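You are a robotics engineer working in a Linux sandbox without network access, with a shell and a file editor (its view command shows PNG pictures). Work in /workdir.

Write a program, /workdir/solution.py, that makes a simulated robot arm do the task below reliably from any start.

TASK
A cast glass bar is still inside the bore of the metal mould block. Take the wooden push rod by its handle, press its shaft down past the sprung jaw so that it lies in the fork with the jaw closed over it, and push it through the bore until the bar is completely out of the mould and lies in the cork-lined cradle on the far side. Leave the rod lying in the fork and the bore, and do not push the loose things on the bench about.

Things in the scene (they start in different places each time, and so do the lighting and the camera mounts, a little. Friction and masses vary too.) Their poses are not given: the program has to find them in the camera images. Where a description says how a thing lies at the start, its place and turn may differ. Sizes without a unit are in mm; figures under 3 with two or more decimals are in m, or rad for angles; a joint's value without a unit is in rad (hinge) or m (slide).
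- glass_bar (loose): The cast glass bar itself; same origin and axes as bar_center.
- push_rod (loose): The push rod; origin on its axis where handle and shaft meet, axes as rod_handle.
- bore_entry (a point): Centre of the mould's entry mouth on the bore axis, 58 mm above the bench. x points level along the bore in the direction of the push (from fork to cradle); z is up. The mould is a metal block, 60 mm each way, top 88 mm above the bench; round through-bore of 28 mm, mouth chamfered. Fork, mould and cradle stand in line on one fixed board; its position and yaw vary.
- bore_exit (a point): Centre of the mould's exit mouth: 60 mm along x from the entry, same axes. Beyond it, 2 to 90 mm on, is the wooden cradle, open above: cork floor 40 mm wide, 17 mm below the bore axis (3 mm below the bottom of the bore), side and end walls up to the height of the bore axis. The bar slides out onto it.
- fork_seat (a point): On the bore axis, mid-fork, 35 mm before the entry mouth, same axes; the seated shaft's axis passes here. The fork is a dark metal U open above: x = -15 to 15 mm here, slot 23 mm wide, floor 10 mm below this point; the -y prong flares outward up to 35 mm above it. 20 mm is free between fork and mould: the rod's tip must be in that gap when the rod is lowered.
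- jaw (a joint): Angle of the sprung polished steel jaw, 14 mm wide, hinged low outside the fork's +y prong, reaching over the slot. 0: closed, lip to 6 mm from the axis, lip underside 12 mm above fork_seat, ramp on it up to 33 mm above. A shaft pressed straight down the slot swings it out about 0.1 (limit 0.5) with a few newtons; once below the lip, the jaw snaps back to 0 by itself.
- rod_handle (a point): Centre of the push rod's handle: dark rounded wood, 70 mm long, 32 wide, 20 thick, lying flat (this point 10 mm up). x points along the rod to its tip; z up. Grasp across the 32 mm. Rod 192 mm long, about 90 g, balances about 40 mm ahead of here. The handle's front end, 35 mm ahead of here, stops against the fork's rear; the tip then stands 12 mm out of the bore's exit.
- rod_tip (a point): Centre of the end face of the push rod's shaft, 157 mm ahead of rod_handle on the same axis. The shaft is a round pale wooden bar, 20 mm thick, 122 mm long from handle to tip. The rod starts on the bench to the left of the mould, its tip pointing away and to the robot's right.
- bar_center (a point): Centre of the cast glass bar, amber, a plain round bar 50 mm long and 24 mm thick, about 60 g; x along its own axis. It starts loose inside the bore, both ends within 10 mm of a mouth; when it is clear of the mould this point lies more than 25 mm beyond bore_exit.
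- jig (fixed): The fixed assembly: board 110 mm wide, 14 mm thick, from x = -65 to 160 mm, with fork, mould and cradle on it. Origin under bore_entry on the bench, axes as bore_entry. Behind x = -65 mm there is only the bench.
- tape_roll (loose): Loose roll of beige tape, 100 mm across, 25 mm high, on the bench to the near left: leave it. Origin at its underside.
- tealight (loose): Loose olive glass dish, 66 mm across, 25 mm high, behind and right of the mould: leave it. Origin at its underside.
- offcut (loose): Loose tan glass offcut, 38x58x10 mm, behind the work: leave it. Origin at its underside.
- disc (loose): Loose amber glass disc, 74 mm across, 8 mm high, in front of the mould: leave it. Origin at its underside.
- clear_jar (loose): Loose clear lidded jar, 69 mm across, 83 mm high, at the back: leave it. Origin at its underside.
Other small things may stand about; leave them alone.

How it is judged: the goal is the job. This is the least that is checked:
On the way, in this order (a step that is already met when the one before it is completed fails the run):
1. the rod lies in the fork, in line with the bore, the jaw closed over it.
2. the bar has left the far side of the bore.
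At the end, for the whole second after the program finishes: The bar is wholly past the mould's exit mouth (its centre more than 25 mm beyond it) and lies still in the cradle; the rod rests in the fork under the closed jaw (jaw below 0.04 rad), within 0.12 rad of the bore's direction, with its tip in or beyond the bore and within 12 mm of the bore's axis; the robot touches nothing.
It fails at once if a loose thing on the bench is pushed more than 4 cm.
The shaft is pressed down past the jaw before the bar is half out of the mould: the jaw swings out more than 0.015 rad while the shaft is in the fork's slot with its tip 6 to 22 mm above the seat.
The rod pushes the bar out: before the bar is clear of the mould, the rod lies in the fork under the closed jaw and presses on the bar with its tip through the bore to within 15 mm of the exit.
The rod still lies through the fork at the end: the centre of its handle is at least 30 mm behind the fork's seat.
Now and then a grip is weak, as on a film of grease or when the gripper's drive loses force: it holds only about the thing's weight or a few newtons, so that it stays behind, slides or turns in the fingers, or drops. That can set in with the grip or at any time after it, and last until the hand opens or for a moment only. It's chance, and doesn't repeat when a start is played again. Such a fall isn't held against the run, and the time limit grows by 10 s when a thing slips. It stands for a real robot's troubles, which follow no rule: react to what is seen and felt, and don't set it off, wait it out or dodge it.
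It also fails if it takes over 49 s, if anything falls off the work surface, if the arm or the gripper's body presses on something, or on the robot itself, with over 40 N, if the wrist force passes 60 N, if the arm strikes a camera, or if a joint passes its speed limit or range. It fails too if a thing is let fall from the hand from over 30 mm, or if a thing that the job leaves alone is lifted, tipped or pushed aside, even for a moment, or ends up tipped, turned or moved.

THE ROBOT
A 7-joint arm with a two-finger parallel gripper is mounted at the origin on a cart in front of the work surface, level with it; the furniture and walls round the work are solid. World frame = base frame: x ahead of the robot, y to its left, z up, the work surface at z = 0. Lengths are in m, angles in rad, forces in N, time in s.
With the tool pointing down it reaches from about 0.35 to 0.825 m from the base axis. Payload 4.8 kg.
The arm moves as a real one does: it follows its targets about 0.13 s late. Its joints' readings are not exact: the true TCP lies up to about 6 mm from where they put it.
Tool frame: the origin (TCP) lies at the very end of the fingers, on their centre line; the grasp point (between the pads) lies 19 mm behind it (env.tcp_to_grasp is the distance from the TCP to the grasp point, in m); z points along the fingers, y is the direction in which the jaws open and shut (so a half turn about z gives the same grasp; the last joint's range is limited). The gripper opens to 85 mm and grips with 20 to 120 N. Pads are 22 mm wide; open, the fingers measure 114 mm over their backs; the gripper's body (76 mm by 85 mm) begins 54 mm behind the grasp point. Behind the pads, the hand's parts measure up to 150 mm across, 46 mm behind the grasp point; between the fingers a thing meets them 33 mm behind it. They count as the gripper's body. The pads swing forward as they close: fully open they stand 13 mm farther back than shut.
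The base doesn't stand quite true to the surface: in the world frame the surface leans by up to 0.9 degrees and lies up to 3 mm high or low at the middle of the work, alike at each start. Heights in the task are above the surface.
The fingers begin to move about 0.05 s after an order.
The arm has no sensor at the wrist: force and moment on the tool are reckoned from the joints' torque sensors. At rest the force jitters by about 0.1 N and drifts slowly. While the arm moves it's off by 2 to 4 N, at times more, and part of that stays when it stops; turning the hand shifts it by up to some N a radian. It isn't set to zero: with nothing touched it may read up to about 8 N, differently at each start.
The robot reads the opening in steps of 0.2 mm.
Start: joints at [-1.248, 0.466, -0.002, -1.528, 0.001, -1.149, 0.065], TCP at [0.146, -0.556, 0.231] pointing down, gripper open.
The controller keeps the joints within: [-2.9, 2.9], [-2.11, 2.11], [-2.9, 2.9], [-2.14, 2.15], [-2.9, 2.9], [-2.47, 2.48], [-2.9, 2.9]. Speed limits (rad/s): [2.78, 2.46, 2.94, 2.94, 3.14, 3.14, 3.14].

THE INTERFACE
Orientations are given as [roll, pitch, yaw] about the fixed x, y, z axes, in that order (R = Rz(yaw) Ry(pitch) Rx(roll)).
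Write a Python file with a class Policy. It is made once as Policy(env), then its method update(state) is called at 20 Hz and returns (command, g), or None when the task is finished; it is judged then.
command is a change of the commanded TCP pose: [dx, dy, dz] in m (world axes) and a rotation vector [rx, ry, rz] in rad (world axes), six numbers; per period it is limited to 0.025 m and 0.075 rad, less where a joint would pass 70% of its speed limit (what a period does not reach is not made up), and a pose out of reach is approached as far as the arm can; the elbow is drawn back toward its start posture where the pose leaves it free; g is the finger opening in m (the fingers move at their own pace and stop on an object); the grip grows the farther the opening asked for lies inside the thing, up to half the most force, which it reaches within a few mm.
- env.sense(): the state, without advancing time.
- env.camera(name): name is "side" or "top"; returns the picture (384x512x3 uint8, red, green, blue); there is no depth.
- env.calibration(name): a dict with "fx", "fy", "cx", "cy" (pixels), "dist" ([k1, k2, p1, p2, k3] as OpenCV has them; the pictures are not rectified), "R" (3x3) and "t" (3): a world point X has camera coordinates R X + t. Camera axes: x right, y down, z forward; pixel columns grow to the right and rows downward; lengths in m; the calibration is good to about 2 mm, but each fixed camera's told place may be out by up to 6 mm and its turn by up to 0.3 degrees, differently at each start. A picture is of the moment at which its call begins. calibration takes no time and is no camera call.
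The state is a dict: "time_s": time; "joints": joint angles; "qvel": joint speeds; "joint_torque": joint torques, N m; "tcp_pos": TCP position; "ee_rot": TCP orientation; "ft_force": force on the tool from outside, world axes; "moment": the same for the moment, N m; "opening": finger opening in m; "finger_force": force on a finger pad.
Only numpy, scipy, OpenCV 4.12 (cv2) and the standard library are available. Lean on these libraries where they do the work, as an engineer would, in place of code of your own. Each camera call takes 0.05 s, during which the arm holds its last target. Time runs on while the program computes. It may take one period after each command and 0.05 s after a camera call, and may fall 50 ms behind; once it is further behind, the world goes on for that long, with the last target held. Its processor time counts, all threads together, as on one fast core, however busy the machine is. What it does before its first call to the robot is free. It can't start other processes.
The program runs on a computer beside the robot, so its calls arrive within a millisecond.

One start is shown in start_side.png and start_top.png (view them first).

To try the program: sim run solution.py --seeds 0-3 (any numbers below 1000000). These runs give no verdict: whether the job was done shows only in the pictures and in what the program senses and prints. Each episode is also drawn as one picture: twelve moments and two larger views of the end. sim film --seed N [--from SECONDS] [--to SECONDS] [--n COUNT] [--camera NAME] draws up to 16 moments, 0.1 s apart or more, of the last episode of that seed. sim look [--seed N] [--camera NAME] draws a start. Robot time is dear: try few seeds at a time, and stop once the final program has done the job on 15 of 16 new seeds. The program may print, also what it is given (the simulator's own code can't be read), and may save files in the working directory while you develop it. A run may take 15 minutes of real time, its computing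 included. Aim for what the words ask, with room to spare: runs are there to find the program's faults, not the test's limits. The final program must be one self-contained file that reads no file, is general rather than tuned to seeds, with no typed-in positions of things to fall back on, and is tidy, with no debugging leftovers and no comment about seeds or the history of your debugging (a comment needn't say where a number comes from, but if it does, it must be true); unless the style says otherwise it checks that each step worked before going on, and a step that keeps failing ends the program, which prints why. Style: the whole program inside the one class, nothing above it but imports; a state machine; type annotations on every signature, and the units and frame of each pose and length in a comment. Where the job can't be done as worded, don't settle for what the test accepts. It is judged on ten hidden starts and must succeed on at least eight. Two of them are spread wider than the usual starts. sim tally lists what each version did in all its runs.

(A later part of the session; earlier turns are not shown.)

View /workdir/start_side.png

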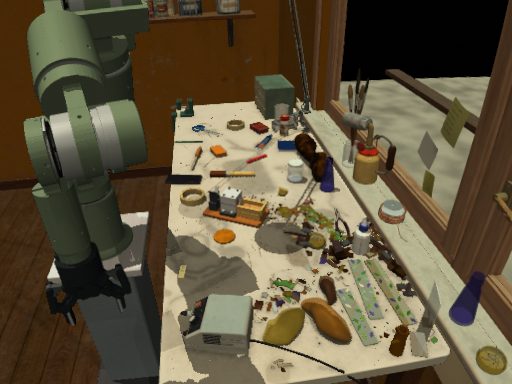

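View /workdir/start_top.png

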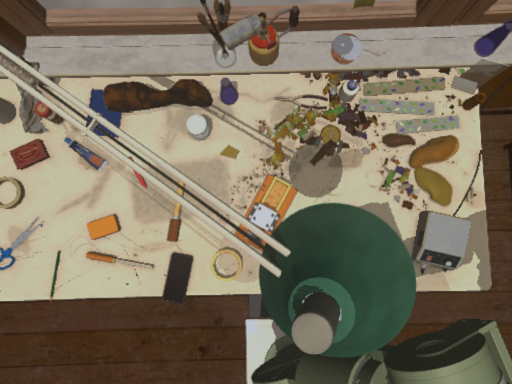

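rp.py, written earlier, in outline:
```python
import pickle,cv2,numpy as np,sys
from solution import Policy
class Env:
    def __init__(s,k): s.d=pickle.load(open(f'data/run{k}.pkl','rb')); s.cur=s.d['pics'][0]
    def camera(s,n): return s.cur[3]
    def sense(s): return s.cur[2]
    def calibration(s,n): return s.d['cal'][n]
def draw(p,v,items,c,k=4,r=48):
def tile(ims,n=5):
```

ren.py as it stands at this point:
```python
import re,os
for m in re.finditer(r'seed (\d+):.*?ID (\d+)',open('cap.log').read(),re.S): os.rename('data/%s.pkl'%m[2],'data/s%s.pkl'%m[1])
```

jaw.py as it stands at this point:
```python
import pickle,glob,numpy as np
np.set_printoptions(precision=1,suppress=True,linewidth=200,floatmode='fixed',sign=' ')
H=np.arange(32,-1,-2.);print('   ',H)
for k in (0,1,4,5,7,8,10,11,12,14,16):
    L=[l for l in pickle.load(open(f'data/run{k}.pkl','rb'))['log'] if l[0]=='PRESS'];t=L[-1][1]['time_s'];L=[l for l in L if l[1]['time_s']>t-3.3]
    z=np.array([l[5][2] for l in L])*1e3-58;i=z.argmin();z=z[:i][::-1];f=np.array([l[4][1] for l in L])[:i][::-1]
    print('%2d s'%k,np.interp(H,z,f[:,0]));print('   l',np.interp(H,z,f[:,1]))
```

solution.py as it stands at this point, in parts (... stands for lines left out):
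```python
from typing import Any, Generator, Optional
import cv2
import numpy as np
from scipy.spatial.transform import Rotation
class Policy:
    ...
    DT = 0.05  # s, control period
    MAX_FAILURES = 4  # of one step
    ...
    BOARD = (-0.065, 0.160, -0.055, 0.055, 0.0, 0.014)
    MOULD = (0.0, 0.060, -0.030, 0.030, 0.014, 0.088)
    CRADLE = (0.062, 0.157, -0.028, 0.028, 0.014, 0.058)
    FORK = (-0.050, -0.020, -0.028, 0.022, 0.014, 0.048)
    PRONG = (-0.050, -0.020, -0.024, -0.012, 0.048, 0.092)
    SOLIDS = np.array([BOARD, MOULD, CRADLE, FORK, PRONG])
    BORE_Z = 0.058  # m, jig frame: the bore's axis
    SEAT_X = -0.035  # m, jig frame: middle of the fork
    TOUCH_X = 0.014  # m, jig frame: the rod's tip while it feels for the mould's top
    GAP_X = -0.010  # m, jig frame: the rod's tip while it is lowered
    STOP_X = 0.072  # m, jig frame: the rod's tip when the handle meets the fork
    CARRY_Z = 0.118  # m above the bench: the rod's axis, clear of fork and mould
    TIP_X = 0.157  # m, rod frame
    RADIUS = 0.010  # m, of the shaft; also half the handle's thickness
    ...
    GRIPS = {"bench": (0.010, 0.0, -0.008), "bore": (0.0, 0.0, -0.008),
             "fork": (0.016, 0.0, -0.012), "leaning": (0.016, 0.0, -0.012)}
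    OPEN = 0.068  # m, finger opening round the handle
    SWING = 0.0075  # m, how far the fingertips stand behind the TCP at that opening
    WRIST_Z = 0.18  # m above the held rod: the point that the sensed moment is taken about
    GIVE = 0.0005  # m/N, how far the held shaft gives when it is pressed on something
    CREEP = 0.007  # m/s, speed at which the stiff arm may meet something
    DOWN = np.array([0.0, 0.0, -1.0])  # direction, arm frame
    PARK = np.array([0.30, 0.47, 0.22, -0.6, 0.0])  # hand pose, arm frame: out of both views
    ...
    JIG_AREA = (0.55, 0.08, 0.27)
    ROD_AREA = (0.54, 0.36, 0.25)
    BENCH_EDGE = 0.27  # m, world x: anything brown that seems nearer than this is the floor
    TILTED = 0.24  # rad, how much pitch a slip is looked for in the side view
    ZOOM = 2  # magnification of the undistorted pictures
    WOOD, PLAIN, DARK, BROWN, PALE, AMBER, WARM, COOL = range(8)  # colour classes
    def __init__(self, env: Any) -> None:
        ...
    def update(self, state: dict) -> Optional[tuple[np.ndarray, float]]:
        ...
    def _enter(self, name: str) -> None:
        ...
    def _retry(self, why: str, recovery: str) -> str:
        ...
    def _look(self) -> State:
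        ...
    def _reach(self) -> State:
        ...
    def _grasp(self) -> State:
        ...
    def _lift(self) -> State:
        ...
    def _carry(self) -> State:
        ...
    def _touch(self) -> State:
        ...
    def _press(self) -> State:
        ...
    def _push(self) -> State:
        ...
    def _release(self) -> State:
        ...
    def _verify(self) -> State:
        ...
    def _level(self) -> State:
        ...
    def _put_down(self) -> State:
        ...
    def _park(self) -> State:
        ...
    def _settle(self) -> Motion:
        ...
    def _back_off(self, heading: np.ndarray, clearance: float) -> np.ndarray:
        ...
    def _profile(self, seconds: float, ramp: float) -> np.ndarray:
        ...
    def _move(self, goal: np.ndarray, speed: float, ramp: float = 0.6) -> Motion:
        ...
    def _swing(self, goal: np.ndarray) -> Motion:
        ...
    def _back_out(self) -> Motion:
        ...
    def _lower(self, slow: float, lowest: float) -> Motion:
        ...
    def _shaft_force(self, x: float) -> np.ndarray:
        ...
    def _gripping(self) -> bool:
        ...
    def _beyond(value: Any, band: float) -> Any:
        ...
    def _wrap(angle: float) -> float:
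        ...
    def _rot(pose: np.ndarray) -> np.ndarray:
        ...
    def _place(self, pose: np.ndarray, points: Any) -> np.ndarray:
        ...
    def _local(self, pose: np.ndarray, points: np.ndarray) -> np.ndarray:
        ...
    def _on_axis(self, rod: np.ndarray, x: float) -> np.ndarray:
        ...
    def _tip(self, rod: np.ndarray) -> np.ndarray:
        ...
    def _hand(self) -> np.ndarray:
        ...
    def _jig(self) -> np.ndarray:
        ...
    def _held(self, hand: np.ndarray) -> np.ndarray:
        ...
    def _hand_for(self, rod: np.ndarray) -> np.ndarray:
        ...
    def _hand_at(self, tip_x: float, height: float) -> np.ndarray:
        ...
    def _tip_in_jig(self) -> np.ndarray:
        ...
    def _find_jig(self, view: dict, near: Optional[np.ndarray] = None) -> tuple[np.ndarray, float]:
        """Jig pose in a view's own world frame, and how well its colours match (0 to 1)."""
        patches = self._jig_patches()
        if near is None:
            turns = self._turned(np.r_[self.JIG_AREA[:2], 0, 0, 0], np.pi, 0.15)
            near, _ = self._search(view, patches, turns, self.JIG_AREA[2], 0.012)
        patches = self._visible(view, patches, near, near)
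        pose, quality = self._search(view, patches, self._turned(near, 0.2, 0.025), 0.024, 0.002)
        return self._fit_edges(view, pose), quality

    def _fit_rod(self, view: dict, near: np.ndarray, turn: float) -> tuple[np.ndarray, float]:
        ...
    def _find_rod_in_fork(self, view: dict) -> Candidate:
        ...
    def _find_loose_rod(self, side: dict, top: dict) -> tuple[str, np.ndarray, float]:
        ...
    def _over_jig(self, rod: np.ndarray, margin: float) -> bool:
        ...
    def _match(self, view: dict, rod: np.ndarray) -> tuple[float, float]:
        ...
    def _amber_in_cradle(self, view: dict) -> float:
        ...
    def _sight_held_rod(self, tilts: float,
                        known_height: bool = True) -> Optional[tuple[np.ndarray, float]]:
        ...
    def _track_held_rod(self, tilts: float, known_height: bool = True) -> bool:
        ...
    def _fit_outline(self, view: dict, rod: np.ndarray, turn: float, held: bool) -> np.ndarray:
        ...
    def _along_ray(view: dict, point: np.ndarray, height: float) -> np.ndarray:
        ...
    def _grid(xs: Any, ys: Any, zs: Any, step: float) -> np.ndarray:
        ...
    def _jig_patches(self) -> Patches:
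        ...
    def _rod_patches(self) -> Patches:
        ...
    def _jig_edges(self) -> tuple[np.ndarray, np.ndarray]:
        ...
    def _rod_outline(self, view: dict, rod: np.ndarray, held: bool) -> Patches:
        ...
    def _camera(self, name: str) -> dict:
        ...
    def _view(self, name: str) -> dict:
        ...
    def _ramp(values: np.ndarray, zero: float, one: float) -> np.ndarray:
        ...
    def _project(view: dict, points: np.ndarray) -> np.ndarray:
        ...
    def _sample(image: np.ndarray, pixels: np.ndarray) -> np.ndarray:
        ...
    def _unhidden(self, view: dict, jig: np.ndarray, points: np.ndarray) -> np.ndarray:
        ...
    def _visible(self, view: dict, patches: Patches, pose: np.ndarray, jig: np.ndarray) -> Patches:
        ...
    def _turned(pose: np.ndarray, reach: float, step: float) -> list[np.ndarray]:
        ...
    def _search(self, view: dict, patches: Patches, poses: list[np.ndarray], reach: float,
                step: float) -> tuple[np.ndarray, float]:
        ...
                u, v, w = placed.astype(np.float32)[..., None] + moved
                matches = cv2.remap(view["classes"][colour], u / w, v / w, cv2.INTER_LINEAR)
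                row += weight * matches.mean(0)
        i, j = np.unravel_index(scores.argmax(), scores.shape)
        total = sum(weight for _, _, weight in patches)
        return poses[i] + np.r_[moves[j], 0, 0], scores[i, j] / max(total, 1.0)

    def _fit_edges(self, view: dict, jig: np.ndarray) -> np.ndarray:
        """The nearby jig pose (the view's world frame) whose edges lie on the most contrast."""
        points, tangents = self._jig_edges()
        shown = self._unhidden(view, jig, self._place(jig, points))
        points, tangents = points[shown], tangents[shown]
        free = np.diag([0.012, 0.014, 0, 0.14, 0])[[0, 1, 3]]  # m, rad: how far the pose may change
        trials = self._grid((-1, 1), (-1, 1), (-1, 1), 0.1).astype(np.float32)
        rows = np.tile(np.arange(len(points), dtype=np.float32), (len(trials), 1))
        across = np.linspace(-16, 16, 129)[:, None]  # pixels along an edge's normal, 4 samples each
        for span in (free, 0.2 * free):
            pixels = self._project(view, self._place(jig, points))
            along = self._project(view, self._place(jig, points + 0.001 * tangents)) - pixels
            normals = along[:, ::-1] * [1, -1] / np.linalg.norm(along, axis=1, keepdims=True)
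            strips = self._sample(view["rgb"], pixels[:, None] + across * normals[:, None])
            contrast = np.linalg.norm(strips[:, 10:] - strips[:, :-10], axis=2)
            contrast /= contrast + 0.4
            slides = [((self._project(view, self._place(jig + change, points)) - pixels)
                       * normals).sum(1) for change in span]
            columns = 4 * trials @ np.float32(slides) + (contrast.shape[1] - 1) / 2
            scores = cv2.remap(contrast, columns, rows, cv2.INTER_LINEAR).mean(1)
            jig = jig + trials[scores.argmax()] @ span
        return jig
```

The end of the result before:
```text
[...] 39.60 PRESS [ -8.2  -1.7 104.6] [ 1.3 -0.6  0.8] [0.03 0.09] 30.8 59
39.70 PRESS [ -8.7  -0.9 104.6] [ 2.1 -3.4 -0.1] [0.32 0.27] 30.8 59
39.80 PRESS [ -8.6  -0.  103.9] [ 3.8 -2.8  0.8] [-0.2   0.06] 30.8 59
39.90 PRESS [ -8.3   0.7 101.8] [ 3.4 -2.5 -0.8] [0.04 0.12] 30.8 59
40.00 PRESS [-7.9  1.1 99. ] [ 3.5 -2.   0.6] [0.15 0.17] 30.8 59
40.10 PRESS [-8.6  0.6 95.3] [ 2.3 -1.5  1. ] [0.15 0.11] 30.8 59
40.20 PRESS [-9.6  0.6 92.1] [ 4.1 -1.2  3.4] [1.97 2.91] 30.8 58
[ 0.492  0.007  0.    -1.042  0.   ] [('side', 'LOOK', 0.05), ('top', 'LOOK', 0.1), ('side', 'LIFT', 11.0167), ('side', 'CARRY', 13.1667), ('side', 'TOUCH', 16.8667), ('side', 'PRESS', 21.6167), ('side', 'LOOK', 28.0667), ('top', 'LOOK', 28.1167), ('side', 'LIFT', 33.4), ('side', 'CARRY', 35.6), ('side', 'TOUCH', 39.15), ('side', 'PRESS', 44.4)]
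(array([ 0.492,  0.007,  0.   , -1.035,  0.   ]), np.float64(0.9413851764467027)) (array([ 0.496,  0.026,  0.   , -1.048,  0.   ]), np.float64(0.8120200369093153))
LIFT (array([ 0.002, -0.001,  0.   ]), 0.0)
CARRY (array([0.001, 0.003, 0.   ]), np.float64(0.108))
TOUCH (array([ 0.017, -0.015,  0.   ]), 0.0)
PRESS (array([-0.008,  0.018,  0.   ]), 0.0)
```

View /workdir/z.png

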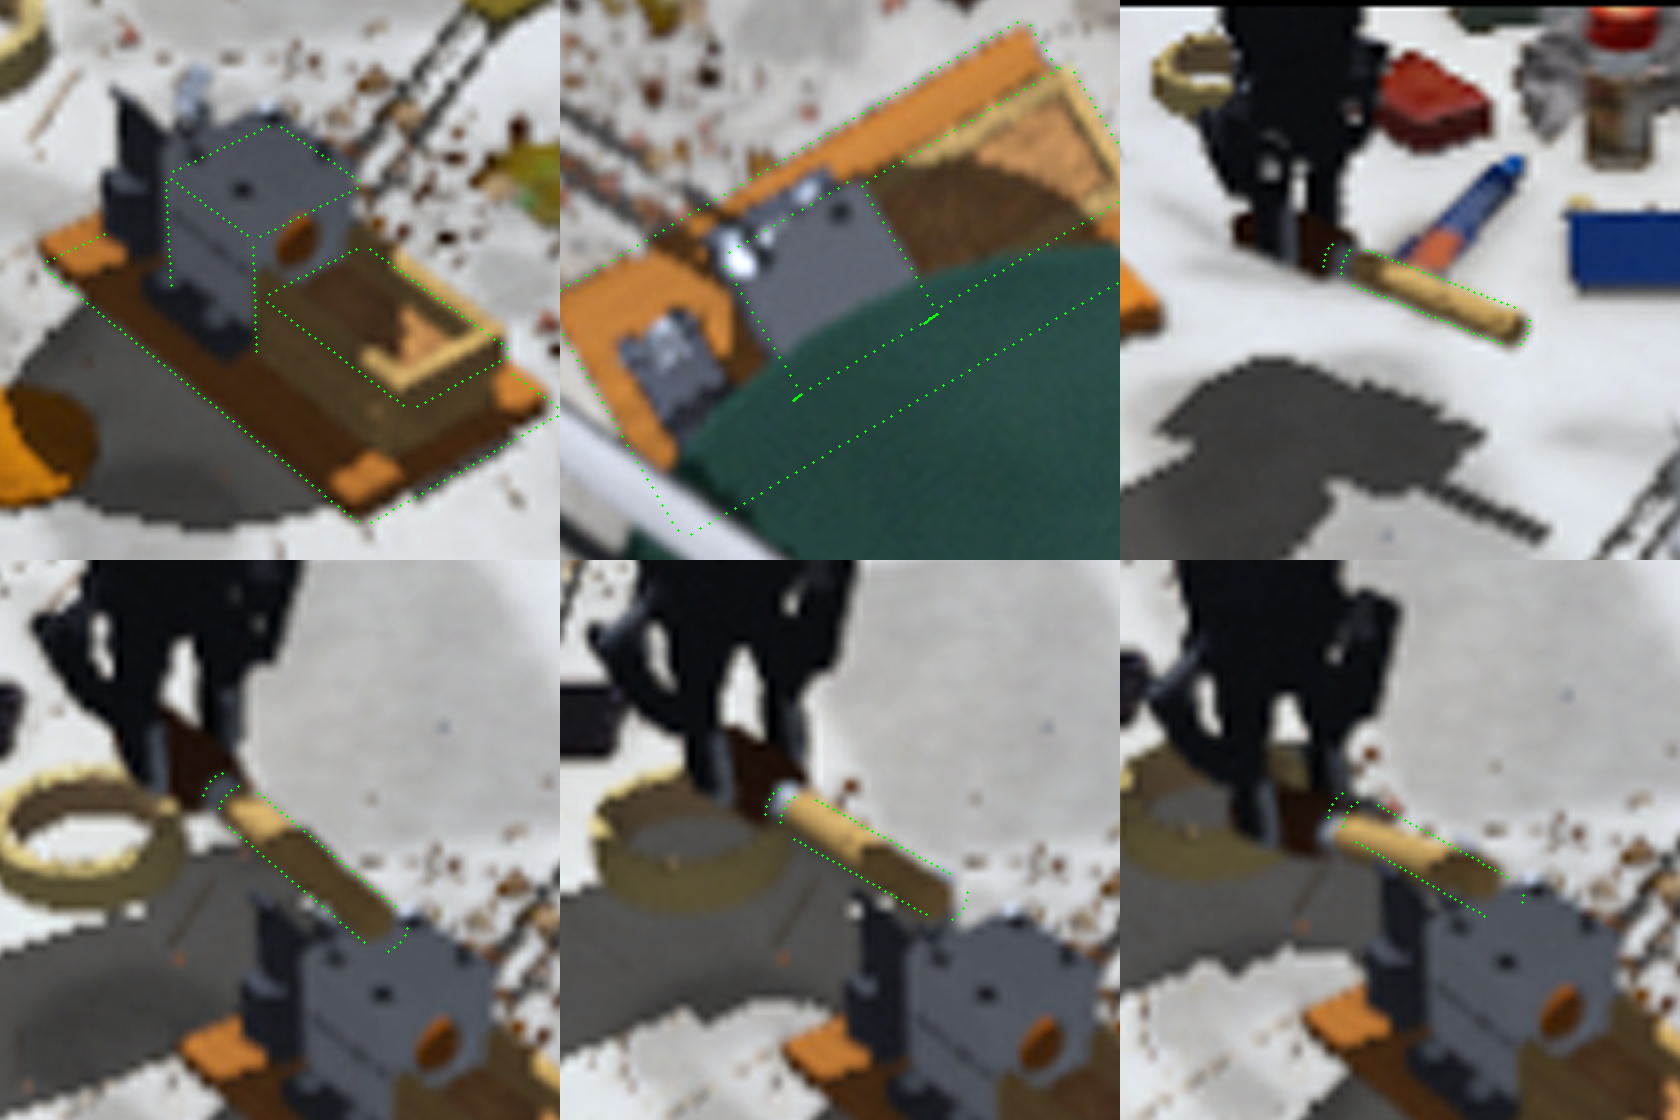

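```bash
cd /workdir && ls; ls data | head -60; cat tv.py; cat cap*.py grab*.py 2>/dev/null
```

```text
an.py
an2.py
cap.log
cap.py
cls.py
d2.py
data
dbg.py
dev.py
dev_12.py
dev_13.py
dev_14.py
dev_15.py
dev_16.py
dev_17.py
dev_18.py
dev_4.py
dev_5.py
end.py
ex.py
exp1.py
exp1_body.py
ff.py
ffc.py
go.sh
inj.sh
inj_12.log
inj_13.log
inj_14.log
inj_15.log
inj_16.log
inj_17.log
inj_18.log
inj_4.log
inj_5.log
jaw.py
lg.py
m_side.png
m_top.png
mont.py
o1
o14
o2
o3
ov.py
pics
ren.py
rp.py
run.log
seq.py
short.sh
sol_before_tidy.py
solution.py
start_side.png
start_top.png
t18.py
tv.py
vis.py
z.png
z.py
e1125141.pkl
run0.pkl
run1.pkl
run10.pkl
run11.pkl
run12.pkl
run13.pkl
run14.pkl
run15.pkl
run16.pkl
run17.pkl
run18.pkl
run2.pkl
run3.pkl
run4.pkl
run5.pkl
run7.pkl
run8.pkl
run9.pkl
s0.pkl
s1.pkl
s10.pkl
s11.pkl
s12.pkl
s13.pkl
s14.pkl
s15.pkl
s2.pkl
s3.pkl
s4.pkl
s5.pkl
s6.pkl
s7.pkl
s8.pkl
s9.pkl
import pickle,cv2,numpy as np,time,sys
from solution import Policy
from rp import draw,tile
np.set_printoptions(precision=1,suppress=True,linewidth=200)
st=pickle.load(open('data/run0.pkl','rb'))['pics'][0][2]
class Env:
    def __init__(s,k): s.d=pickle.load(open(f'data/s{k}.pkl','rb'))
    def camera(s,n): return s.d[n][0]
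    def calibration(s,n): return s.d[n][1]
    def sense(s): return st
for s in range(16):
    p=Policy(Env(s));t=time.time();S=p._view('side');T=p._view('top');t1=time.time()
    j,js=p._find_jig(S);p.jig=j;jt,jts=p._find_jig(T,j);t2=time.time()
    p.note=lambda *a,**k:print('      ',k['rod']*1e3,'%.2f %.2f %.2f'%(k['q'],k['m'],k['score']),end='');_,r,rs=p._find_loose_rod(S,T);rt,rts=p._fit_rod(T,r,.16);print();t3=time.time()
    f=lambda a:(a*1e3)[[0,1,3]]
    if 0:print(s,'jig',f(j),'%.2f'%(js),f(jt-j),'%.2f'%(jts),'| rod',f(r),'%.2f'%(rs),f(rt-r),'%.2f'%(rts),'t %.2f %.2f %.2f'%(t1-t,t2-t1,t3-t2))
import numpy as np, cv2, pickle, os, time
class Policy:
    def __init__(s, env):
        d={n:(env.camera(n),env.calibration(n)) for n in ('side','top')}
        d['more']=[(env.camera('side'),env.camera('top')) for i in range(3)]
        os.makedirs('data',exist_ok=True)
        k='%d'%(abs(d['top'][1]['t'][0])*1e7)
        pickle.dump(d,open('data/%s.pkl'%k,'wb'))
        print('ID',k)
    def update(s,st): return None
```

```bash
cd /workdir && sed -i "/d\['more'\]/d" cap.py && sim run cap.py --seeds 20-51 > cap.log; python3 - <<'P'
import re,os,pickle
t=open('cap.log').read()
for blk in re.split(r'(?m)^(?=seed \d+: )',t):
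    m=re.match(r'seed (\d+): ',blk);i=re.search(r'ID (\d+)',blk)
    if m and i and os.path.exists('data/%s.pkl'%i[1]): os.replace('data/%s.pkl'%i[1],'data/s%s.pkl'%m[1])
for k in (16,17,18):
    d=pickle.load(open(f'data/run{k}.pkl','rb'))
    pickle.dump({x[0]:(x[3],d['cal'][x[0]]) for x in d['pics'][:2]},open(f'data/s{k}.pkl','wb'))
P
ls data/s*.pkl | wc -l; tail -3 cap.log
cat > tj.py <<'P'
import pickle,cv2,numpy as np,time,sys,glob
from solution import Policy
from rp import draw,tile
np.set_printoptions(precision=1,suppress=True,linewidth=200)
st=pickle.load(open('data/run0.pkl','rb'))['pics'][0][2]
class Env:
    def __init__(s,k): s.d=pickle.load(open(f'data/s{k}.pkl','rb'))
    def camera(s,n): return s.d[n][0]
    def calibration(s,n): return s.d[n][1]
    def sense(s): return st
ALL=sorted(int(f[6:-4]) for f in glob.glob('data/s*.pkl'))
if __name__=='__main__':
  ims=[]
  for s in [int(a) for a in sys.argv[1:]] or ALL:
    p=Policy(Env(s));S=p._view('side');T=p._view('top')
    j,js=p._find_jig(S);p.jig=j;jt,jts=p._find_jig(T,j)
    _,r,rs=p._find_loose_rod(S,T);rt,rts=p._fit_rod(T,r,.16)
    f=lambda a:(a*1e3)[[0,1,3]]
    print(s,'jig',f(j),'%.2f'%(js),f(jt-j),'%.2f'%(jts),'| rod',f(r),'%.2f'%(rs),f(rt-r),'%.2f'%(rts),'| d',f(jt-j-rt+r)[:2])
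    X=p._place(j,p._jig_edges()[0]);ims.append(draw(p,S,[X[p._unhidden(S,j,X)][::2]],p._place(j,[.045,0,.04]),k=3,r=70));cv2.putText(ims[-1],str(s),(5,20),0,.7,(0,0,255),2)
  for n in range(0,len(ims),12):
    tile(ims[n:n+12],4);import os;os.replace('z.png','j%d.png'%(n//12))
P
python3 tj.py
```

```text
51
  printed:
    ID 766623
32 run
0 jig [  544.4   179.6 -1099.6] 0.91 [5.  5.4 8.4] 0.83 | rod [  463.8   446.7 -1271.6] 0.92 [ 7.3 -3.5  7. ] 0.93 | d [-2.2  8.9]
1 jig [ 516.2   64.6 -544. ] 0.95 [-7.3 20.1 14.4] 0.87 | rod [ 554.3  267.9 -704.6] 0.95 [-7.9 16.4 24. ] 0.85 | d [0.6 3.7]
2 jig [  561.     28.2 -1046.8] 0.91 [ 1.6 -2.   8.4] 0.91 | rod [  489.1   465.7 -1164.6] 0.92 [  2.8 -12.2   7. ] 0.86 | d [-1.2 10.2]
3 jig [ 453.   159.6 -766.2] 0.94 [-4.   8.4 14.4] 0.81 | rod [ 481.4  401.4 -411.6] 0.91 [-3.9  7.  16. ] 0.77 | d [-0.1  1.4]
4 jig [ 570.4   99.7 -702. ] 0.93 [-3.   9.5 14. ] 0.91 | rod [ 456.4  323.9 -450.6] 0.91 [0.2 2.1 3. ] 0.78 | d [-3.2  7.4]
5 jig [ 577.9  134.  -943.8] 0.92 [0.8 0.8 8.4] 0.87 | rod [ 412.2  499.7 -889.6] 0.92 [  4.3 -13.5   9. ] 0.97 | d [-3.5 14.3]
6 jig [ 467.    34.5 -880. ] 0.95 [-4.8 -2.8 11.6] 0.82 | rod [ 466.   472.2 -727.6] 0.92 [ -6.8 -10.4  14. ] 0.85 | d [2.  7.6]
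7 jig [ 624.6   39.4 -963.2] 0.91 [6.2 5.2 0.6] 0.86 | rod [ 504.8  471.6 -780.6] 0.90 [ 6.  -3.4 12. ] 0.84 | d [0.2 8.5]
8 jig [ 512.5  121.6 -638.2] 0.93 [-0.2 11.5  9. ] 0.82 | rod [ 430.5  374.8 -780.6] 0.89 [-1.8  8.8 10. ] 0.88 | d [1.6 2.7]
9 jig [ 576.9   90.6 -649.6] 0.93 [12.6  3.8 19.8] 0.90 | rod [ 416.6  422.1 -867.6] 0.93 [15.3 -5.9  9. ] 0.97 | d [-2.7  9.7]
10 jig [  576.2    76.3 -1019.4] 0.85 [ 1.1 -1.9  6.4] 0.86 | rod [  573.7   399.9 -1317.6] 0.83 [  2.9 -11.6  -3. ] 0.72 | d [-1.7  9.7]
11 jig [  441.1    -1.5 -1116.4] 0.95 [-23.8  26.8  28. ] 0.59 | rod [  502.8   299.1 -1201.6] 0.93 [-6.9 -8.2  0. ] 0.72 | d [-16.8  35. ]
12 jig [  472.5    25.3 -1063.4] 0.95 [5.  8.4 6.2] 0.86 | rod [ 509.   326.2 -437.6] 0.93 [ 9.4  2.9 14. ] 0.76 | d [-4.3  5.5]
13 jig [ 581.6  134.8 -963.6] 0.93 [ 6.2  5.4 11.2] 0.90 | rod [ 482.3  357.7 -579.6] 0.84 [ 6.9 -2.7  3. ] 0.77 | d [-0.7  8.2]
14 jig [ 494.5   43.6 -994. ] 0.93 [  4.9  20.4 -26. ] 0.85 | rod [  474.3   296.1 -1007.6] 0.93 [ 2.5 13.   0. ] 0.78 | d [2.4 7.4]
15 jig [  475.9   158.5 -1085.6] 0.93 [-0.9  8.9 19.8] 0.86 | rod [ 468.5  367.8 -237.6] 0.92 [-0.5  5.8 11. ] 0.83 | d [-0.4  3. ]
16 jig [ 541.6   -9.8 -888.6] 0.95 [-3.6  6.6 -2.6] 0.93 | rod [ 487.9  268.2 -500.6] 0.94 [-4.7  1.7 14. ] 0.77 | d [1.1 4.9]
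17 jig [ 531.1   -9.2 -880.2] 0.95 [-0.4 16.6  0.2] 0.93 | rod [ 416.7  459.3 -908.6] 0.92 [ 0.  12.2 11. ] 0.92 | d [-0.4  4.4]
18 jig [  491.5     7.4 -1035.4] 0.94 [  4.2  18.6 -14. ] 0.81 | rod [ 539.9  438.5 -842.6] 0.93 [  3.9 -11.3  17. ] 0.80 | d [ 0.3 29.9]
20 jig [ 457.9   72.8 -715.8] 0.96 [  0.5  10.6 -69.6] 0.83 | rod [ 510.2  307.8 -835.6] 0.94 [-1.2  5.9  0. ] 0.78 | d [1.7 4.7]
21 jig [  478.2     1.4 -1060.6] 0.94 [ 9.9 17.9 10.4] 0.88 | rod [  480.9   366.3 -1067.6] 0.93 [10.1 16.5 24. ] 0.80 | d [-0.1  1.3]
22 jig [ 551.6   76.5 -730. ] 0.94 [ 0.6 -0.5 19.6] 0.84 | rod [  462.5   338.8 -1117.6] 0.93 [ 2.6 -8.8  4. ] 0.80 | d [-2.   8.3]
23 jig [  538.3    18.5 -1041.2] 0.92 [ 8.6  5.7 14. ] 0.94 | rod [ 404.2  501.9 -731.6] 0.92 [10.1 -7.7 11. ] 0.98 | d [-1.4 13.4]
24 jig [ 455.2  119.3 -799.4] 0.93 [-2.2 24.8 -2.4] 0.86 | rod [ 475.   410.8 -683.6] 0.94 [-3.6 22.  32. ] 0.79 | d [1.4 2.8]
25 jig [ 475.6   86.5 -891.2] 0.92 [-8.7 -6.5 25.2] 0.89 | rod [ 434.4  468.7 -518.6] 0.92 [ -8.9 -17.   24. ] 0.95 | d [ 0.1 10.5]
26 jig [ 560.5   79.6 -674.4] 0.94 [-2.6 13.4 -5.6] 0.85 | rod [ 388.3  443.8 -897.6] 0.92 [-2.   5.7  9. ] 0.97 | d [-0.7  7.7]
27 jig [ 498.7    4.2 -916.2] 0.93 [ 2.   2.3 16.6] 0.88 | rod [ 515.   371.  -937.6] 0.93 [-0.4 -6.  27. ] 0.84 | d [2.4 8.3]
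28 jig [  533.9    59.6 -1085.6] 0.93 [ 0.9 15.2  5.8] 0.94 | rod [ 496.4  309.5 -385.6] 0.93 [ 0.8 11.  20. ] 0.81 | d [0.1 4.1]
29 jig [ 433.5   96.  -932.6] 0.92 [-2.3 16.6 -2.2] 0.88 | rod [ 486.7  305.2 -497.6] 0.93 [-3.3 -5.3 26. ] 0.77 | d [ 1. 22.]
30 jig [ 531.9   85.4 -752.2] 0.95 [-5.9  3.2 -2.6] 0.83 | rod [  540.3   357.5 -1067.6] 0.93 [-7.4 -4.  14. ] 0.86 | d [1.4 7.1]
31 jig [ 619.4   11.4 -816.4] 0.91 [13.8 16.3  5.6] 0.84 | rod [ 529.7  391.2 -827.6] 0.93 [15.2 11.9 17. ] 0.83 | d [-1.3  4.5]
32 jig [ 562.9   95.4 -638.4] 0.94 [-0.9  8.9 25.2] 0.93 | rod [ 434.   402.3 -658.6] 0.92 [ 0.3 -2.  21. ] 0.80 | d [-1.2 10.9]
33 jig [ 459.4   59.4 -957.8] 0.92 [2.2 8.6 3.4] 0.90 | rod [  536.7   463.7 -1374.6] 0.90 [2.3 2.3 3. ] 0.79 | d [-0.1  6.3]
34 jig [ 518.1  177.6 -733. ] 0.93 [-7.5 -2.5 27.8] 0.83 | rod [ 477.3  404.3 -709.6] 0.89 [ -7.   -6.3 -10. ] 0.83 | d [-0.5  3.8]
35 jig [ 567.7    2.6 -535.4] 0.95 [ 2.6 12.6  8.8] 0.91 | rod [  603.    335.2 -1161.6] 0.93 [ 2.2 10.9 20. ] 0.83 | d [0.5 1.8]
36 jig [ 504.2   25.7 -985.6] 0.93 [-3.4  0.6  5.6] 0.83 | rod [ 487.2  406.8 -621.6] 0.91 [-3.3 -7.  21. ] 0.73 | d [-0.2  7.6]
37 jig [ 464.4   56.8 -685.6] 0.96 [ 3.   8.9 11.2] 0.81 | rod [  549.9   314.4 -1153.6] 0.93 [4.8 6.7 1. ] 0.81 | d [-1.8  2.2]
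38 jig [ 500.4  146.2 -738.6] 0.94 [-3.2  2.6 13.8] 0.84 | rod [  516.7   372.1 -1177.6] 0.80 [ -3.9  -6.9 -19. ] 0.77 | d [0.7 9.5]
39 jig [ 576.4   -9.2 -924.6] 0.91 [-1.8  7.5  9. ] 0.87 | rod [  449.3   322.1 -1111.6] 0.92 [-2.4  2.5  6. ] 0.81 | d [0.7 5. ]
40 jig [  479.    124.  -1071.6] 0.93 [-17.4 -10.3  22.4] 0.84 | rod [  529.8   348.2 -1355.6] 0.90 [-17.  -19.1  -3. ] 0.58 | d [-0.4  8.8]
41 jig [ 586.1  123.1 -610.6] 0.95 [-3.4  9.5  5.8] 0.91 | rod [ 426.1  312.1 -279.6] 0.92 [-3.1  4.8  3. ] 0.82 | d [-0.3  4.6]
42 jig [ 581.9  108.8 -705. ] 0.93 [-1.9 -6.3 11.4] 0.92 | rod [410.3 453.1 -99.6] 0.90 [ -0.4 -19.5  23. ] 0.99 | d [-1.6 13.2]
43 jig [ 547.7   77.1 -869. ] 0.96 [-7.2 16.  19.6] 0.90 | rod [  523.6   419.  -1072.6] 0.92 [-10.2  11.6  21. ] 0.77 | d [3.  4.4]
44 jig [ 505.9  122.6 -518.6] 0.94 [ 3.4 15.2  0. ] 0.84 | rod [ 451.1  438.6 -823.6] 0.93 [ 2.8  9.2 17. ] 0.90 | d [0.5 5.9]
45 jig [ 530.6  174.2 -621.8] 0.91 [ 11.8 -10.6  11.2] 0.86 | rod [ 504.3  349.  -673.6] 0.79 [ 15.2 -15.3  11. ] 0.77 | d [-3.4  4.7]
46 jig [ 585.1   82.2 -727.4] 0.93 [  1.6 -10.2   2.6] 0.88 | rod [  516.1   417.1 -1086.6] 0.89 [  1.7 -23.4   8. ] 0.76 | d [-0.1 13.1]
47 jig [  466.5    99.7 -1041. ] 0.94 [ 5.5 11.4  2.8] 0.84 | rod [ 432.3  366.2 -585.6] 0.93 [ 4.7  5.2 24. ] 0.78 | d [0.8 6.2]
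48 jig [ 520.4   12.8 -688.6] 0.96 [ 2.2 -5.1  6. ] 0.89 | rod [  566.9   343.1 -1532.6] 0.92 [  3.  -12.3  -1. ] 0.76 | d [-0.8  7.2]
49 jig [ 562.5  156.8 -749.6] 0.92 [-4.5 -0.3 16.6] 0.84 | rod [ 464.1  470.  -477.6] 0.88 [ -4.1 -10.9   6. ] 0.97 | d [-0.4 10.6]
50 jig [ 474.1   24.2 -521.8] 0.97 [-4.6  2.6 -0. ] 0.89 | rod [  545.4   410.3 -1044.6] 0.93 [-3.4 -4.6 13. ] 0.76 | d [-1.3  7.2]
51 jig [ 578.2    0.8 -968.8] 0.93 [1.  8.9 0.6] 0.86 | rod [ 493.6  292.6 -549.6] 0.94 [ 2.   1.1 17. ] 0.77 | d [-0.9  7.9]
```

View /workdir/j1.png

View /workdir/j2.png

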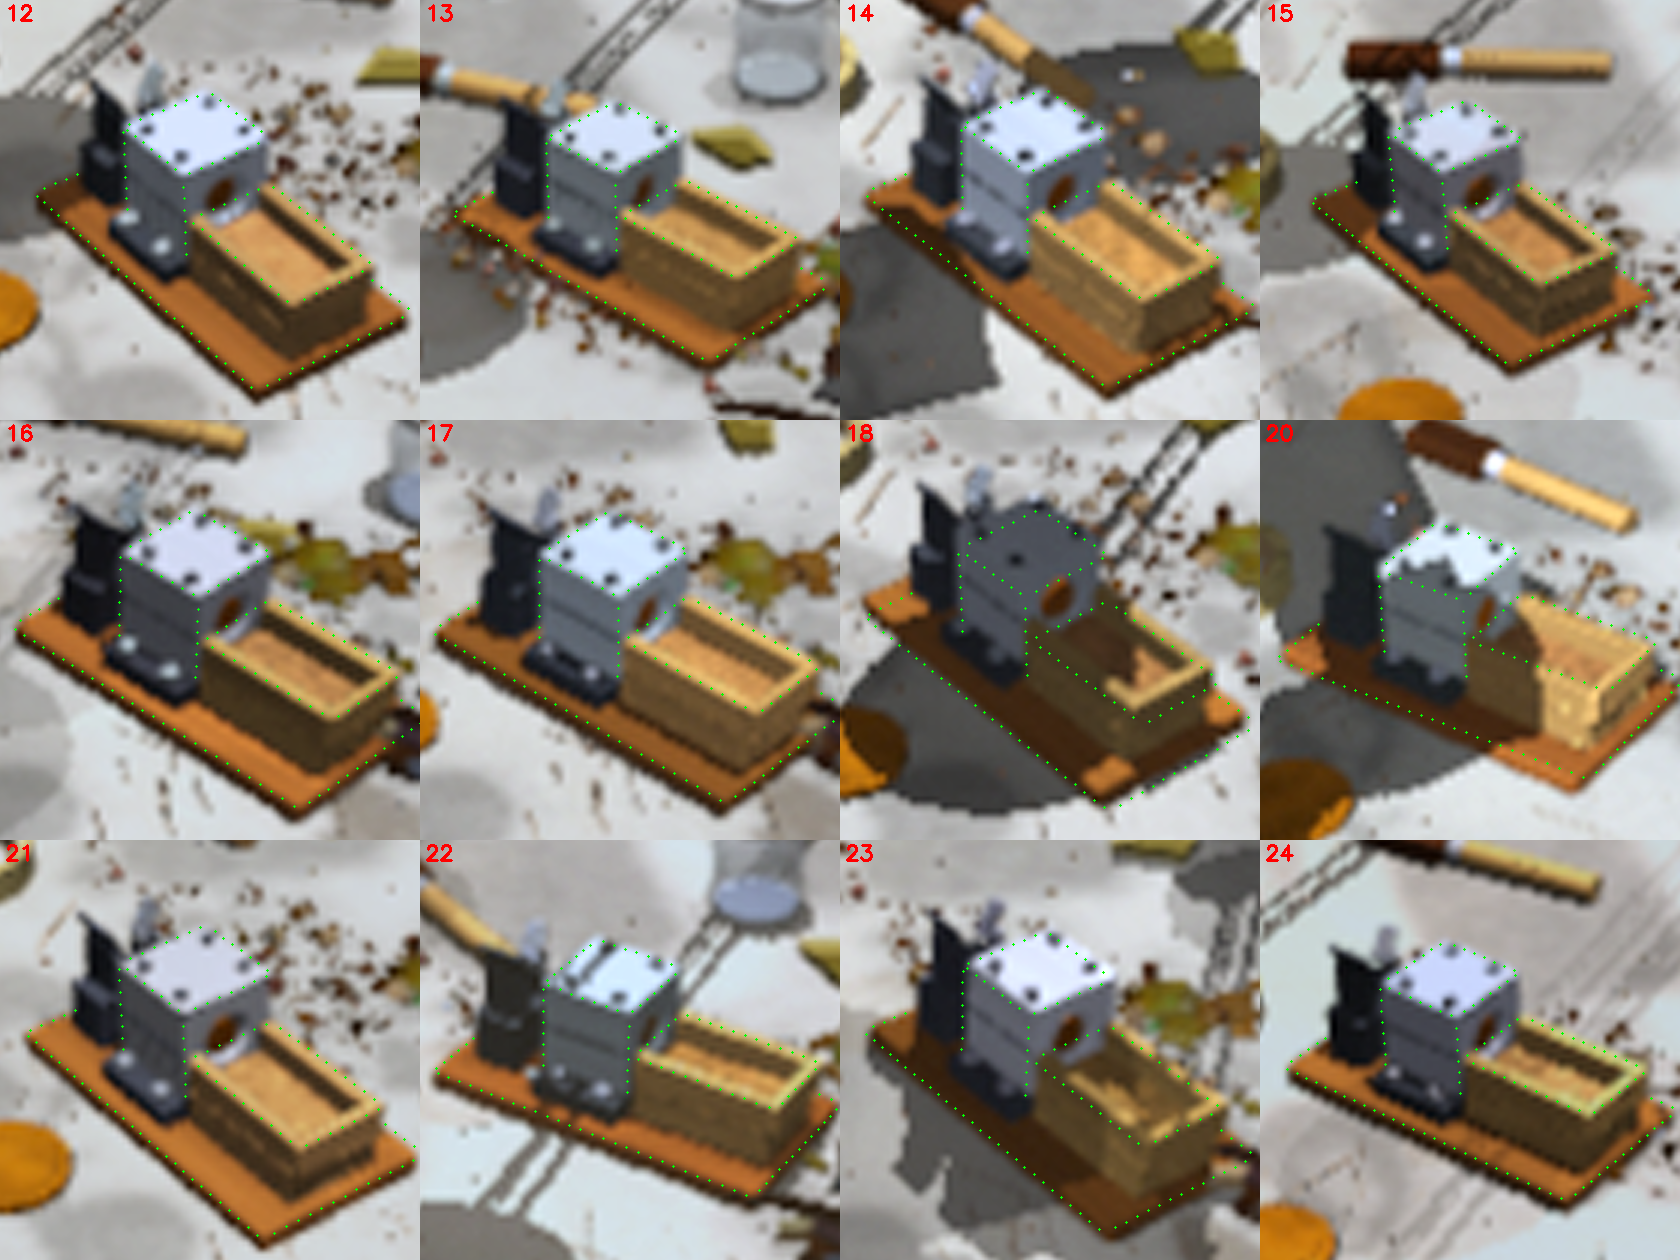

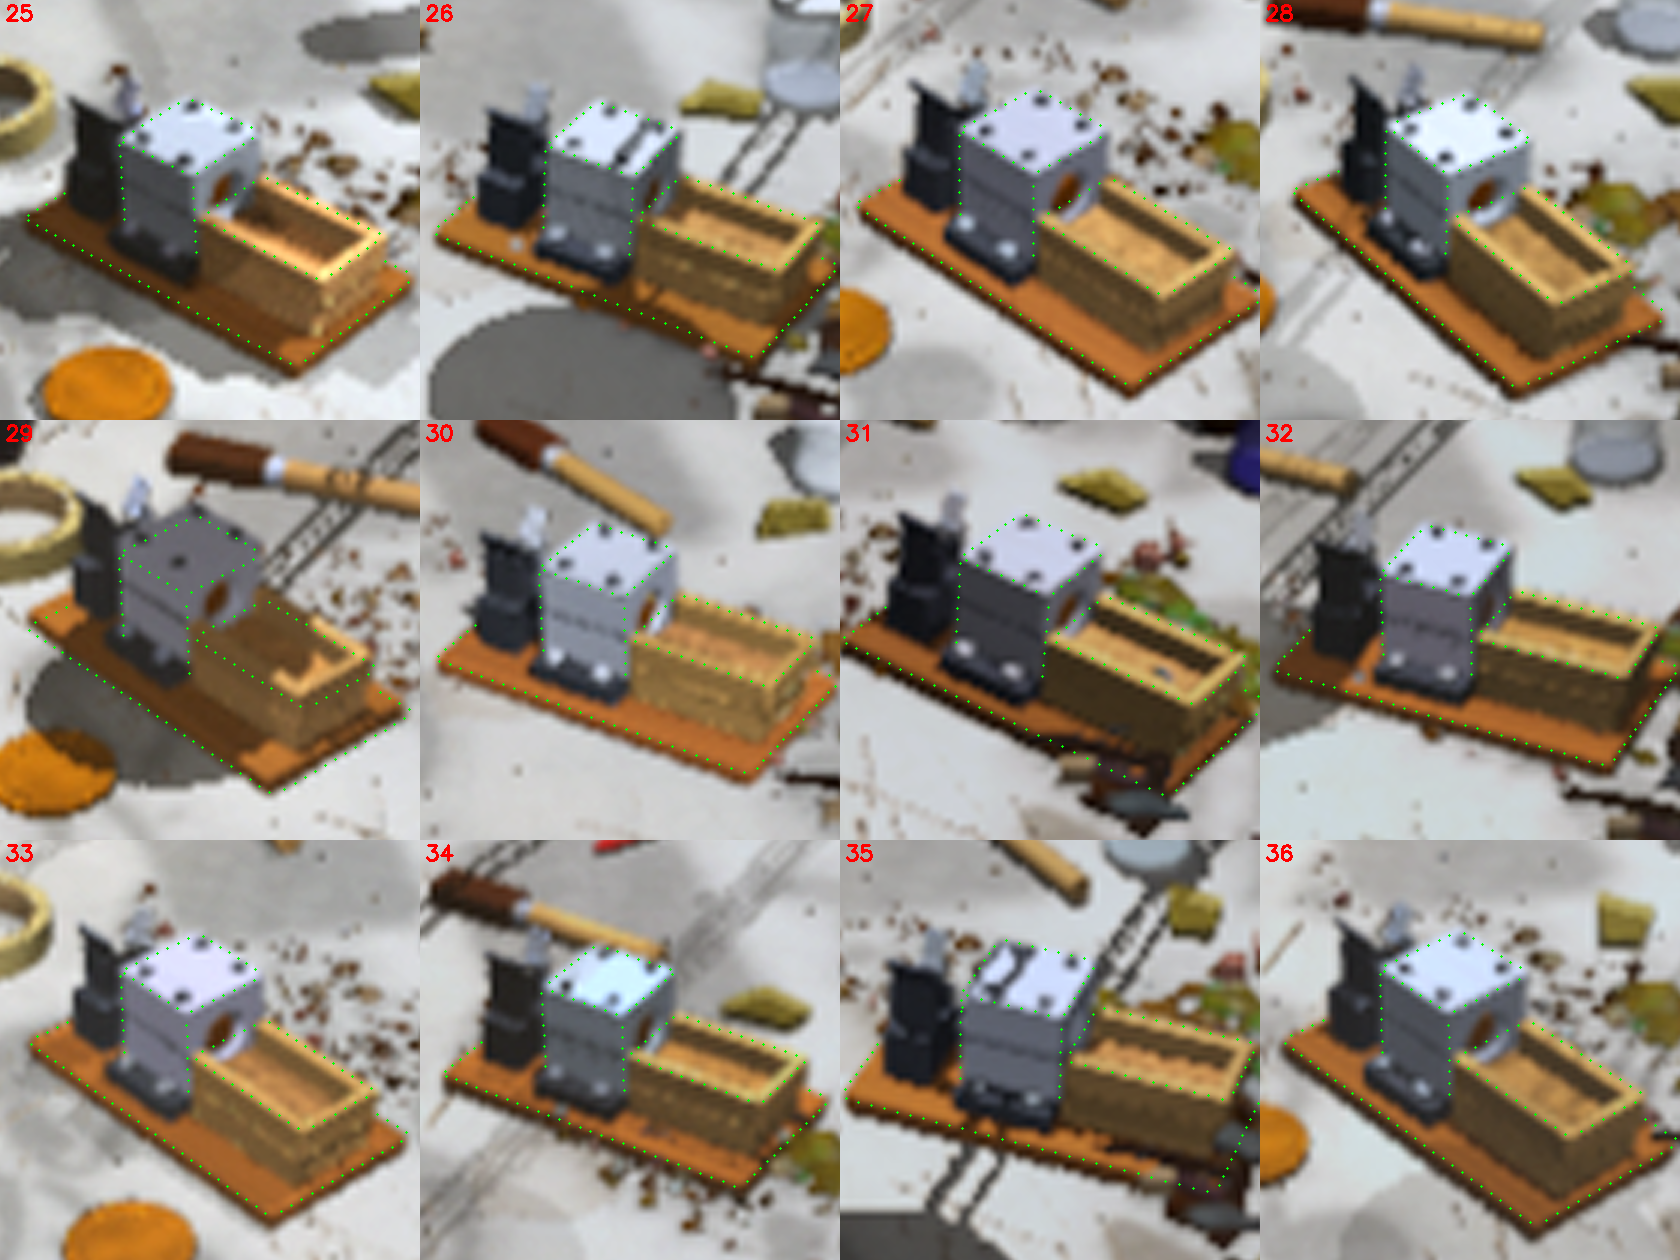

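```bash
cd /workdir && cat > tj2.py <<'P'
from tj import *
import inspect,textwrap,solution
src=textwrap.dedent(inspect.getsource(Policy._fit_edges))
def variant(low,vert,mode):
    class V(Policy):
        def _jig_edges(self):
            x0,x1,y0,_,_,top=self.MOULD
            lines=[((x,y0,0.025),(x,y0,top)) for x in(x0,x1)]
            rims=[(self.BOARD,5),(self.MOULD,5),(self.CRADLE,5)]+[(self.BOARD,4),(self.CRADLE,4)][:low]
            for b,i in rims:
                x0,x1,y0,y1=b[:4];top=b[i]
                c=[(x0,y0,top),(x1,y0,top),(x1,y1,top),(x0,y1,top)];lines+=zip(c,c[1:]+c[:1])
            if vert:
                lines+=[((.06,.03,.058),(.06,.03,.088))]+[((x,y,.014),(x,y,.058)) for x,y in((.062,-.028),(.157,-.028),(.157,.028))]
            rows=[self._grid(*zip(a,b),0.004)[1:-1] for a,b in lines]
            return np.vstack(rows),np.vstack([np.tile(np.sign(r[1]-r[0]),(len(r),1)) for r in rows])
    s=src
    if mode=='log': s=s.replace('strips = self._sample(view["rgb"], pixels[:, None] + across * normals[:, None])','strips = np.log(0.1+self._sample(view["rgb"], pixels[:, None] + across * normals[:, None]))').replace('contrast + 0.4','contrast + 0.8')
    if mode=='sqrt': s=s.replace('strips = self._sample(view["rgb"], pixels[:, None] + across * normals[:, None])','strips = np.sqrt(self._sample(view["rgb"], pixels[:, None] + across * normals[:, None]))').replace('contrast + 0.4','contrast + 0.25')
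    if mode=='chroma': s=s.replace('strips = self._sample(view["rgb"], pixels[:, None] + across * normals[:, None])','strips = self._sample(view["rgb"], pixels[:, None] + across * normals[:, None]);lg=np.log(strips+0.05);strips=np.dstack([strips,0.6*(lg[...,0]-lg[...,2])])')
    g=dict(vars(solution));exec(s,g);V._fit_edges=g['_fit_edges'];return V
VS={'base':(0,0,''),'low1':(1,0,''),'low2':(2,0,''),'low2v':(2,1,''),'l1log':(1,0,'log'),'l2vlog':(2,1,'log'),'l2vsq':(2,1,'sqrt'),'l1chr':(1,0,'chroma'),'l2vchr':(2,1,'chroma')}
R={k:[] for k in VS};rods=[]
for s in ALL:
    p=Policy(Env(s));S=p._view('side');T=p._view('top')
    p._fit_edges=lambda v,j:j
    c,_=p._find_jig(S);p.jig=c;ct,q=p._find_jig(T,c);_,r,_=p._find_loose_rod(S,T);rt,_=p._fit_rod(T,r,.16);rods.append(np.r_[r,rt,c,q])
    for k,a in VS.items():
        v=variant(*a)(Env(s));R[k].append(np.r_[v._fit_edges(S,c),v._fit_edges(T,ct)])
pickle.dump((R,np.array(rods)),open('tj2.pkl','wb'))
P
python3 tj2.py; cat > tj3.py <<'P'
import pickle,numpy as np
from tj import ALL
R,rods=pickle.load(open('tj2.pkl','rb'));A=np.array(ALL);b=np.array(R['base'])
ok=rods[:,-1]>.75;good=~np.isin(A,(18,29))
for k,v in R.items():
    v=np.array(v);d=(v-b)[:,[0,1,3]]*1e3
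    c=((v[:,5:]-v[:,:5])-(rods[:,5:10]-rods[:,:5]))[:,:2]*1e3
    X=np.c_[np.ones(len(A)),rods[:,:2]-v[:,:2]];m=ok&good
    res=c-X@np.linalg.lstsq(X[m],c[m],rcond=None)[0];yaw=(v[:,8]-v[:,3])*1e3
    print(k,'vs base mean',d[good].mean(0),'sd',d[good].std(0),'max',abs(d[good]).max(0),'18/29',d[~good].ravel(),'\n     res sd',res[ok].std(0),'worst',[(int(A[ok][i]),res[ok][i].round().tolist()) for i in np.argsort(-np.linalg.norm(res[ok],axis=1))[:4]],'yaw %.1f sd %.1f'%(yaw[ok].mean(),yaw[ok].std()))
d=(rods[:,10:15]-b[:,:5])[:,[0,1,3]]*1e3;print('colour',d[good].mean(0),d[good].std(0),abs(d[good]).max(0),d[~good])
P
python3 tj3.py
```

```text
base vs base mean [0. 0. 0.] sd [0. 0. 0.] max [0. 0. 0.] 18/29 [0. 0. 0. 0. 0. 0.] 
     res sd [1.5 4.9] worst [(18, [-0.0, 23.0]), (29, [1.0, 18.0]), (17, [0.0, -6.0]), (46, [0.0, 5.0])] yaw 6.2 sd 14.6
low1 vs base mean [ 0.3  1.1 -2.5] sd [ 1.   1.3 12.2] max [ 4.8  8.4 78.4] 18/29 [  1.7  16.2 -25.2   1.9  16.  -19.6] 
     res sd [1.6 3.2] worst [(18, [-1.0, 8.0]), (20, [-3.0, -7.0]), (46, [0.0, 6.0]), (17, [1.0, -6.0])] yaw 10.8 sd 7.6
low2 vs base mean [ 0.5  0.9 -4.7] sd [ 1.   1.3 12.5] max [ 4.8  7.6 78.4] 18/29 [  1.7  16.2 -25.2   1.7  16.5 -22.4] 
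     res sd [1.6 3.1] worst [(18, [-1.0, 7.0]), (20, [-3.0, -6.0]), (46, [0.0, 6.0]), (17, [1.0, -6.0])] yaw 14.0 sd 8.8
low2v vs base mean [ 0.3  0.9 -4.5] sd [ 1.   1.2 12.9] max [ 4.3  7.3 75.6] 18/29 [  1.7  16.8 -30.8   1.7  16.5 -22.4] 
     res sd [1.5 3.1] worst [(18, [-1.0, 7.0]), (20, [-2.0, -6.0]), (46, [0.0, 6.0]), (17, [1.0, -6.0])] yaw 13.5 sd 9.8
l1log vs base mean [ 0.5  1.2 -5. ] sd [ 1.   1.4 12.1] max [ 4.8  9.  75.6] 18/29 [  2.2  17.1 -28.    1.4  17.6  -2.8] 
     res sd [1.7 3.1] worst [(20, [-2.0, -7.0]), (18, [-2.0, 7.0]), (17, [1.0, -6.0]), (46, [1.0, 6.0])] yaw 13.4 sd 8.4
l2vlog vs base mean [ 0.5  0.9 -6.7] sd [ 0.9  1.3 12.7] max [ 4.3  8.1 78.4] 18/29 [  1.9  17.4 -33.6   1.4  17.1 -19.6] 
     res sd [1.6 3. ] worst [(20, [-2.0, -7.0]), (18, [-1.0, 7.0]), (17, [1.0, -6.0]), (46, [0.0, 6.0])] yaw 15.4 sd 9.5
l2vsq vs base mean [ 0.4  0.9 -5.3] sd [ 0.9  1.3 13. ] max [ 4.3  7.8 78.4] 18/29 [  1.7  17.1 -30.8   1.7  17.1 -22.4] 
     res sd [1.5 3.1] worst [(18, [-1.0, 7.0]), (20, [-2.0, -6.0]), (17, [1.0, -6.0]), (46, [1.0, 6.0])] yaw 14.0 sd 9.3
l1chr vs base mean [ 0.5  1.1 -1.2] sd [ 1.1  1.5 13.4] max [ 5.5  9.  81.2] 18/29 [  2.6  17.1 -30.8   1.7  17.6   0. ] 
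     res sd [1.7 3.2] worst [(20, [-3.0, -7.0]), (18, [-3.0, 7.0]), (17, [0.0, -6.0]), (21, [-1.0, -6.0])] yaw 9.1 sd 8.5
l2vchr vs base mean [ 0.5  0.8 -2.6] sd [ 1.   1.4 13.7] max [ 5.   8.1 84. ] 18/29 [  2.2  17.9 -33.6   1.4  17.9 -22.4] 
     res sd [1.6 3. ] worst [(20, [-3.0, -7.0]), (18, [-2.0, 6.0]), (43, [4.0, -3.0]), (46, [1.0, 5.0])] yaw 10.7 sd 8.7
colour [  3.9  -2.8 -53.4] [ 1.5  1.8 19.7] [  7.7   6.2 100.8] [[  6.5  10.6 -81.2]
 [  6.5  12.  -84. ]]
```

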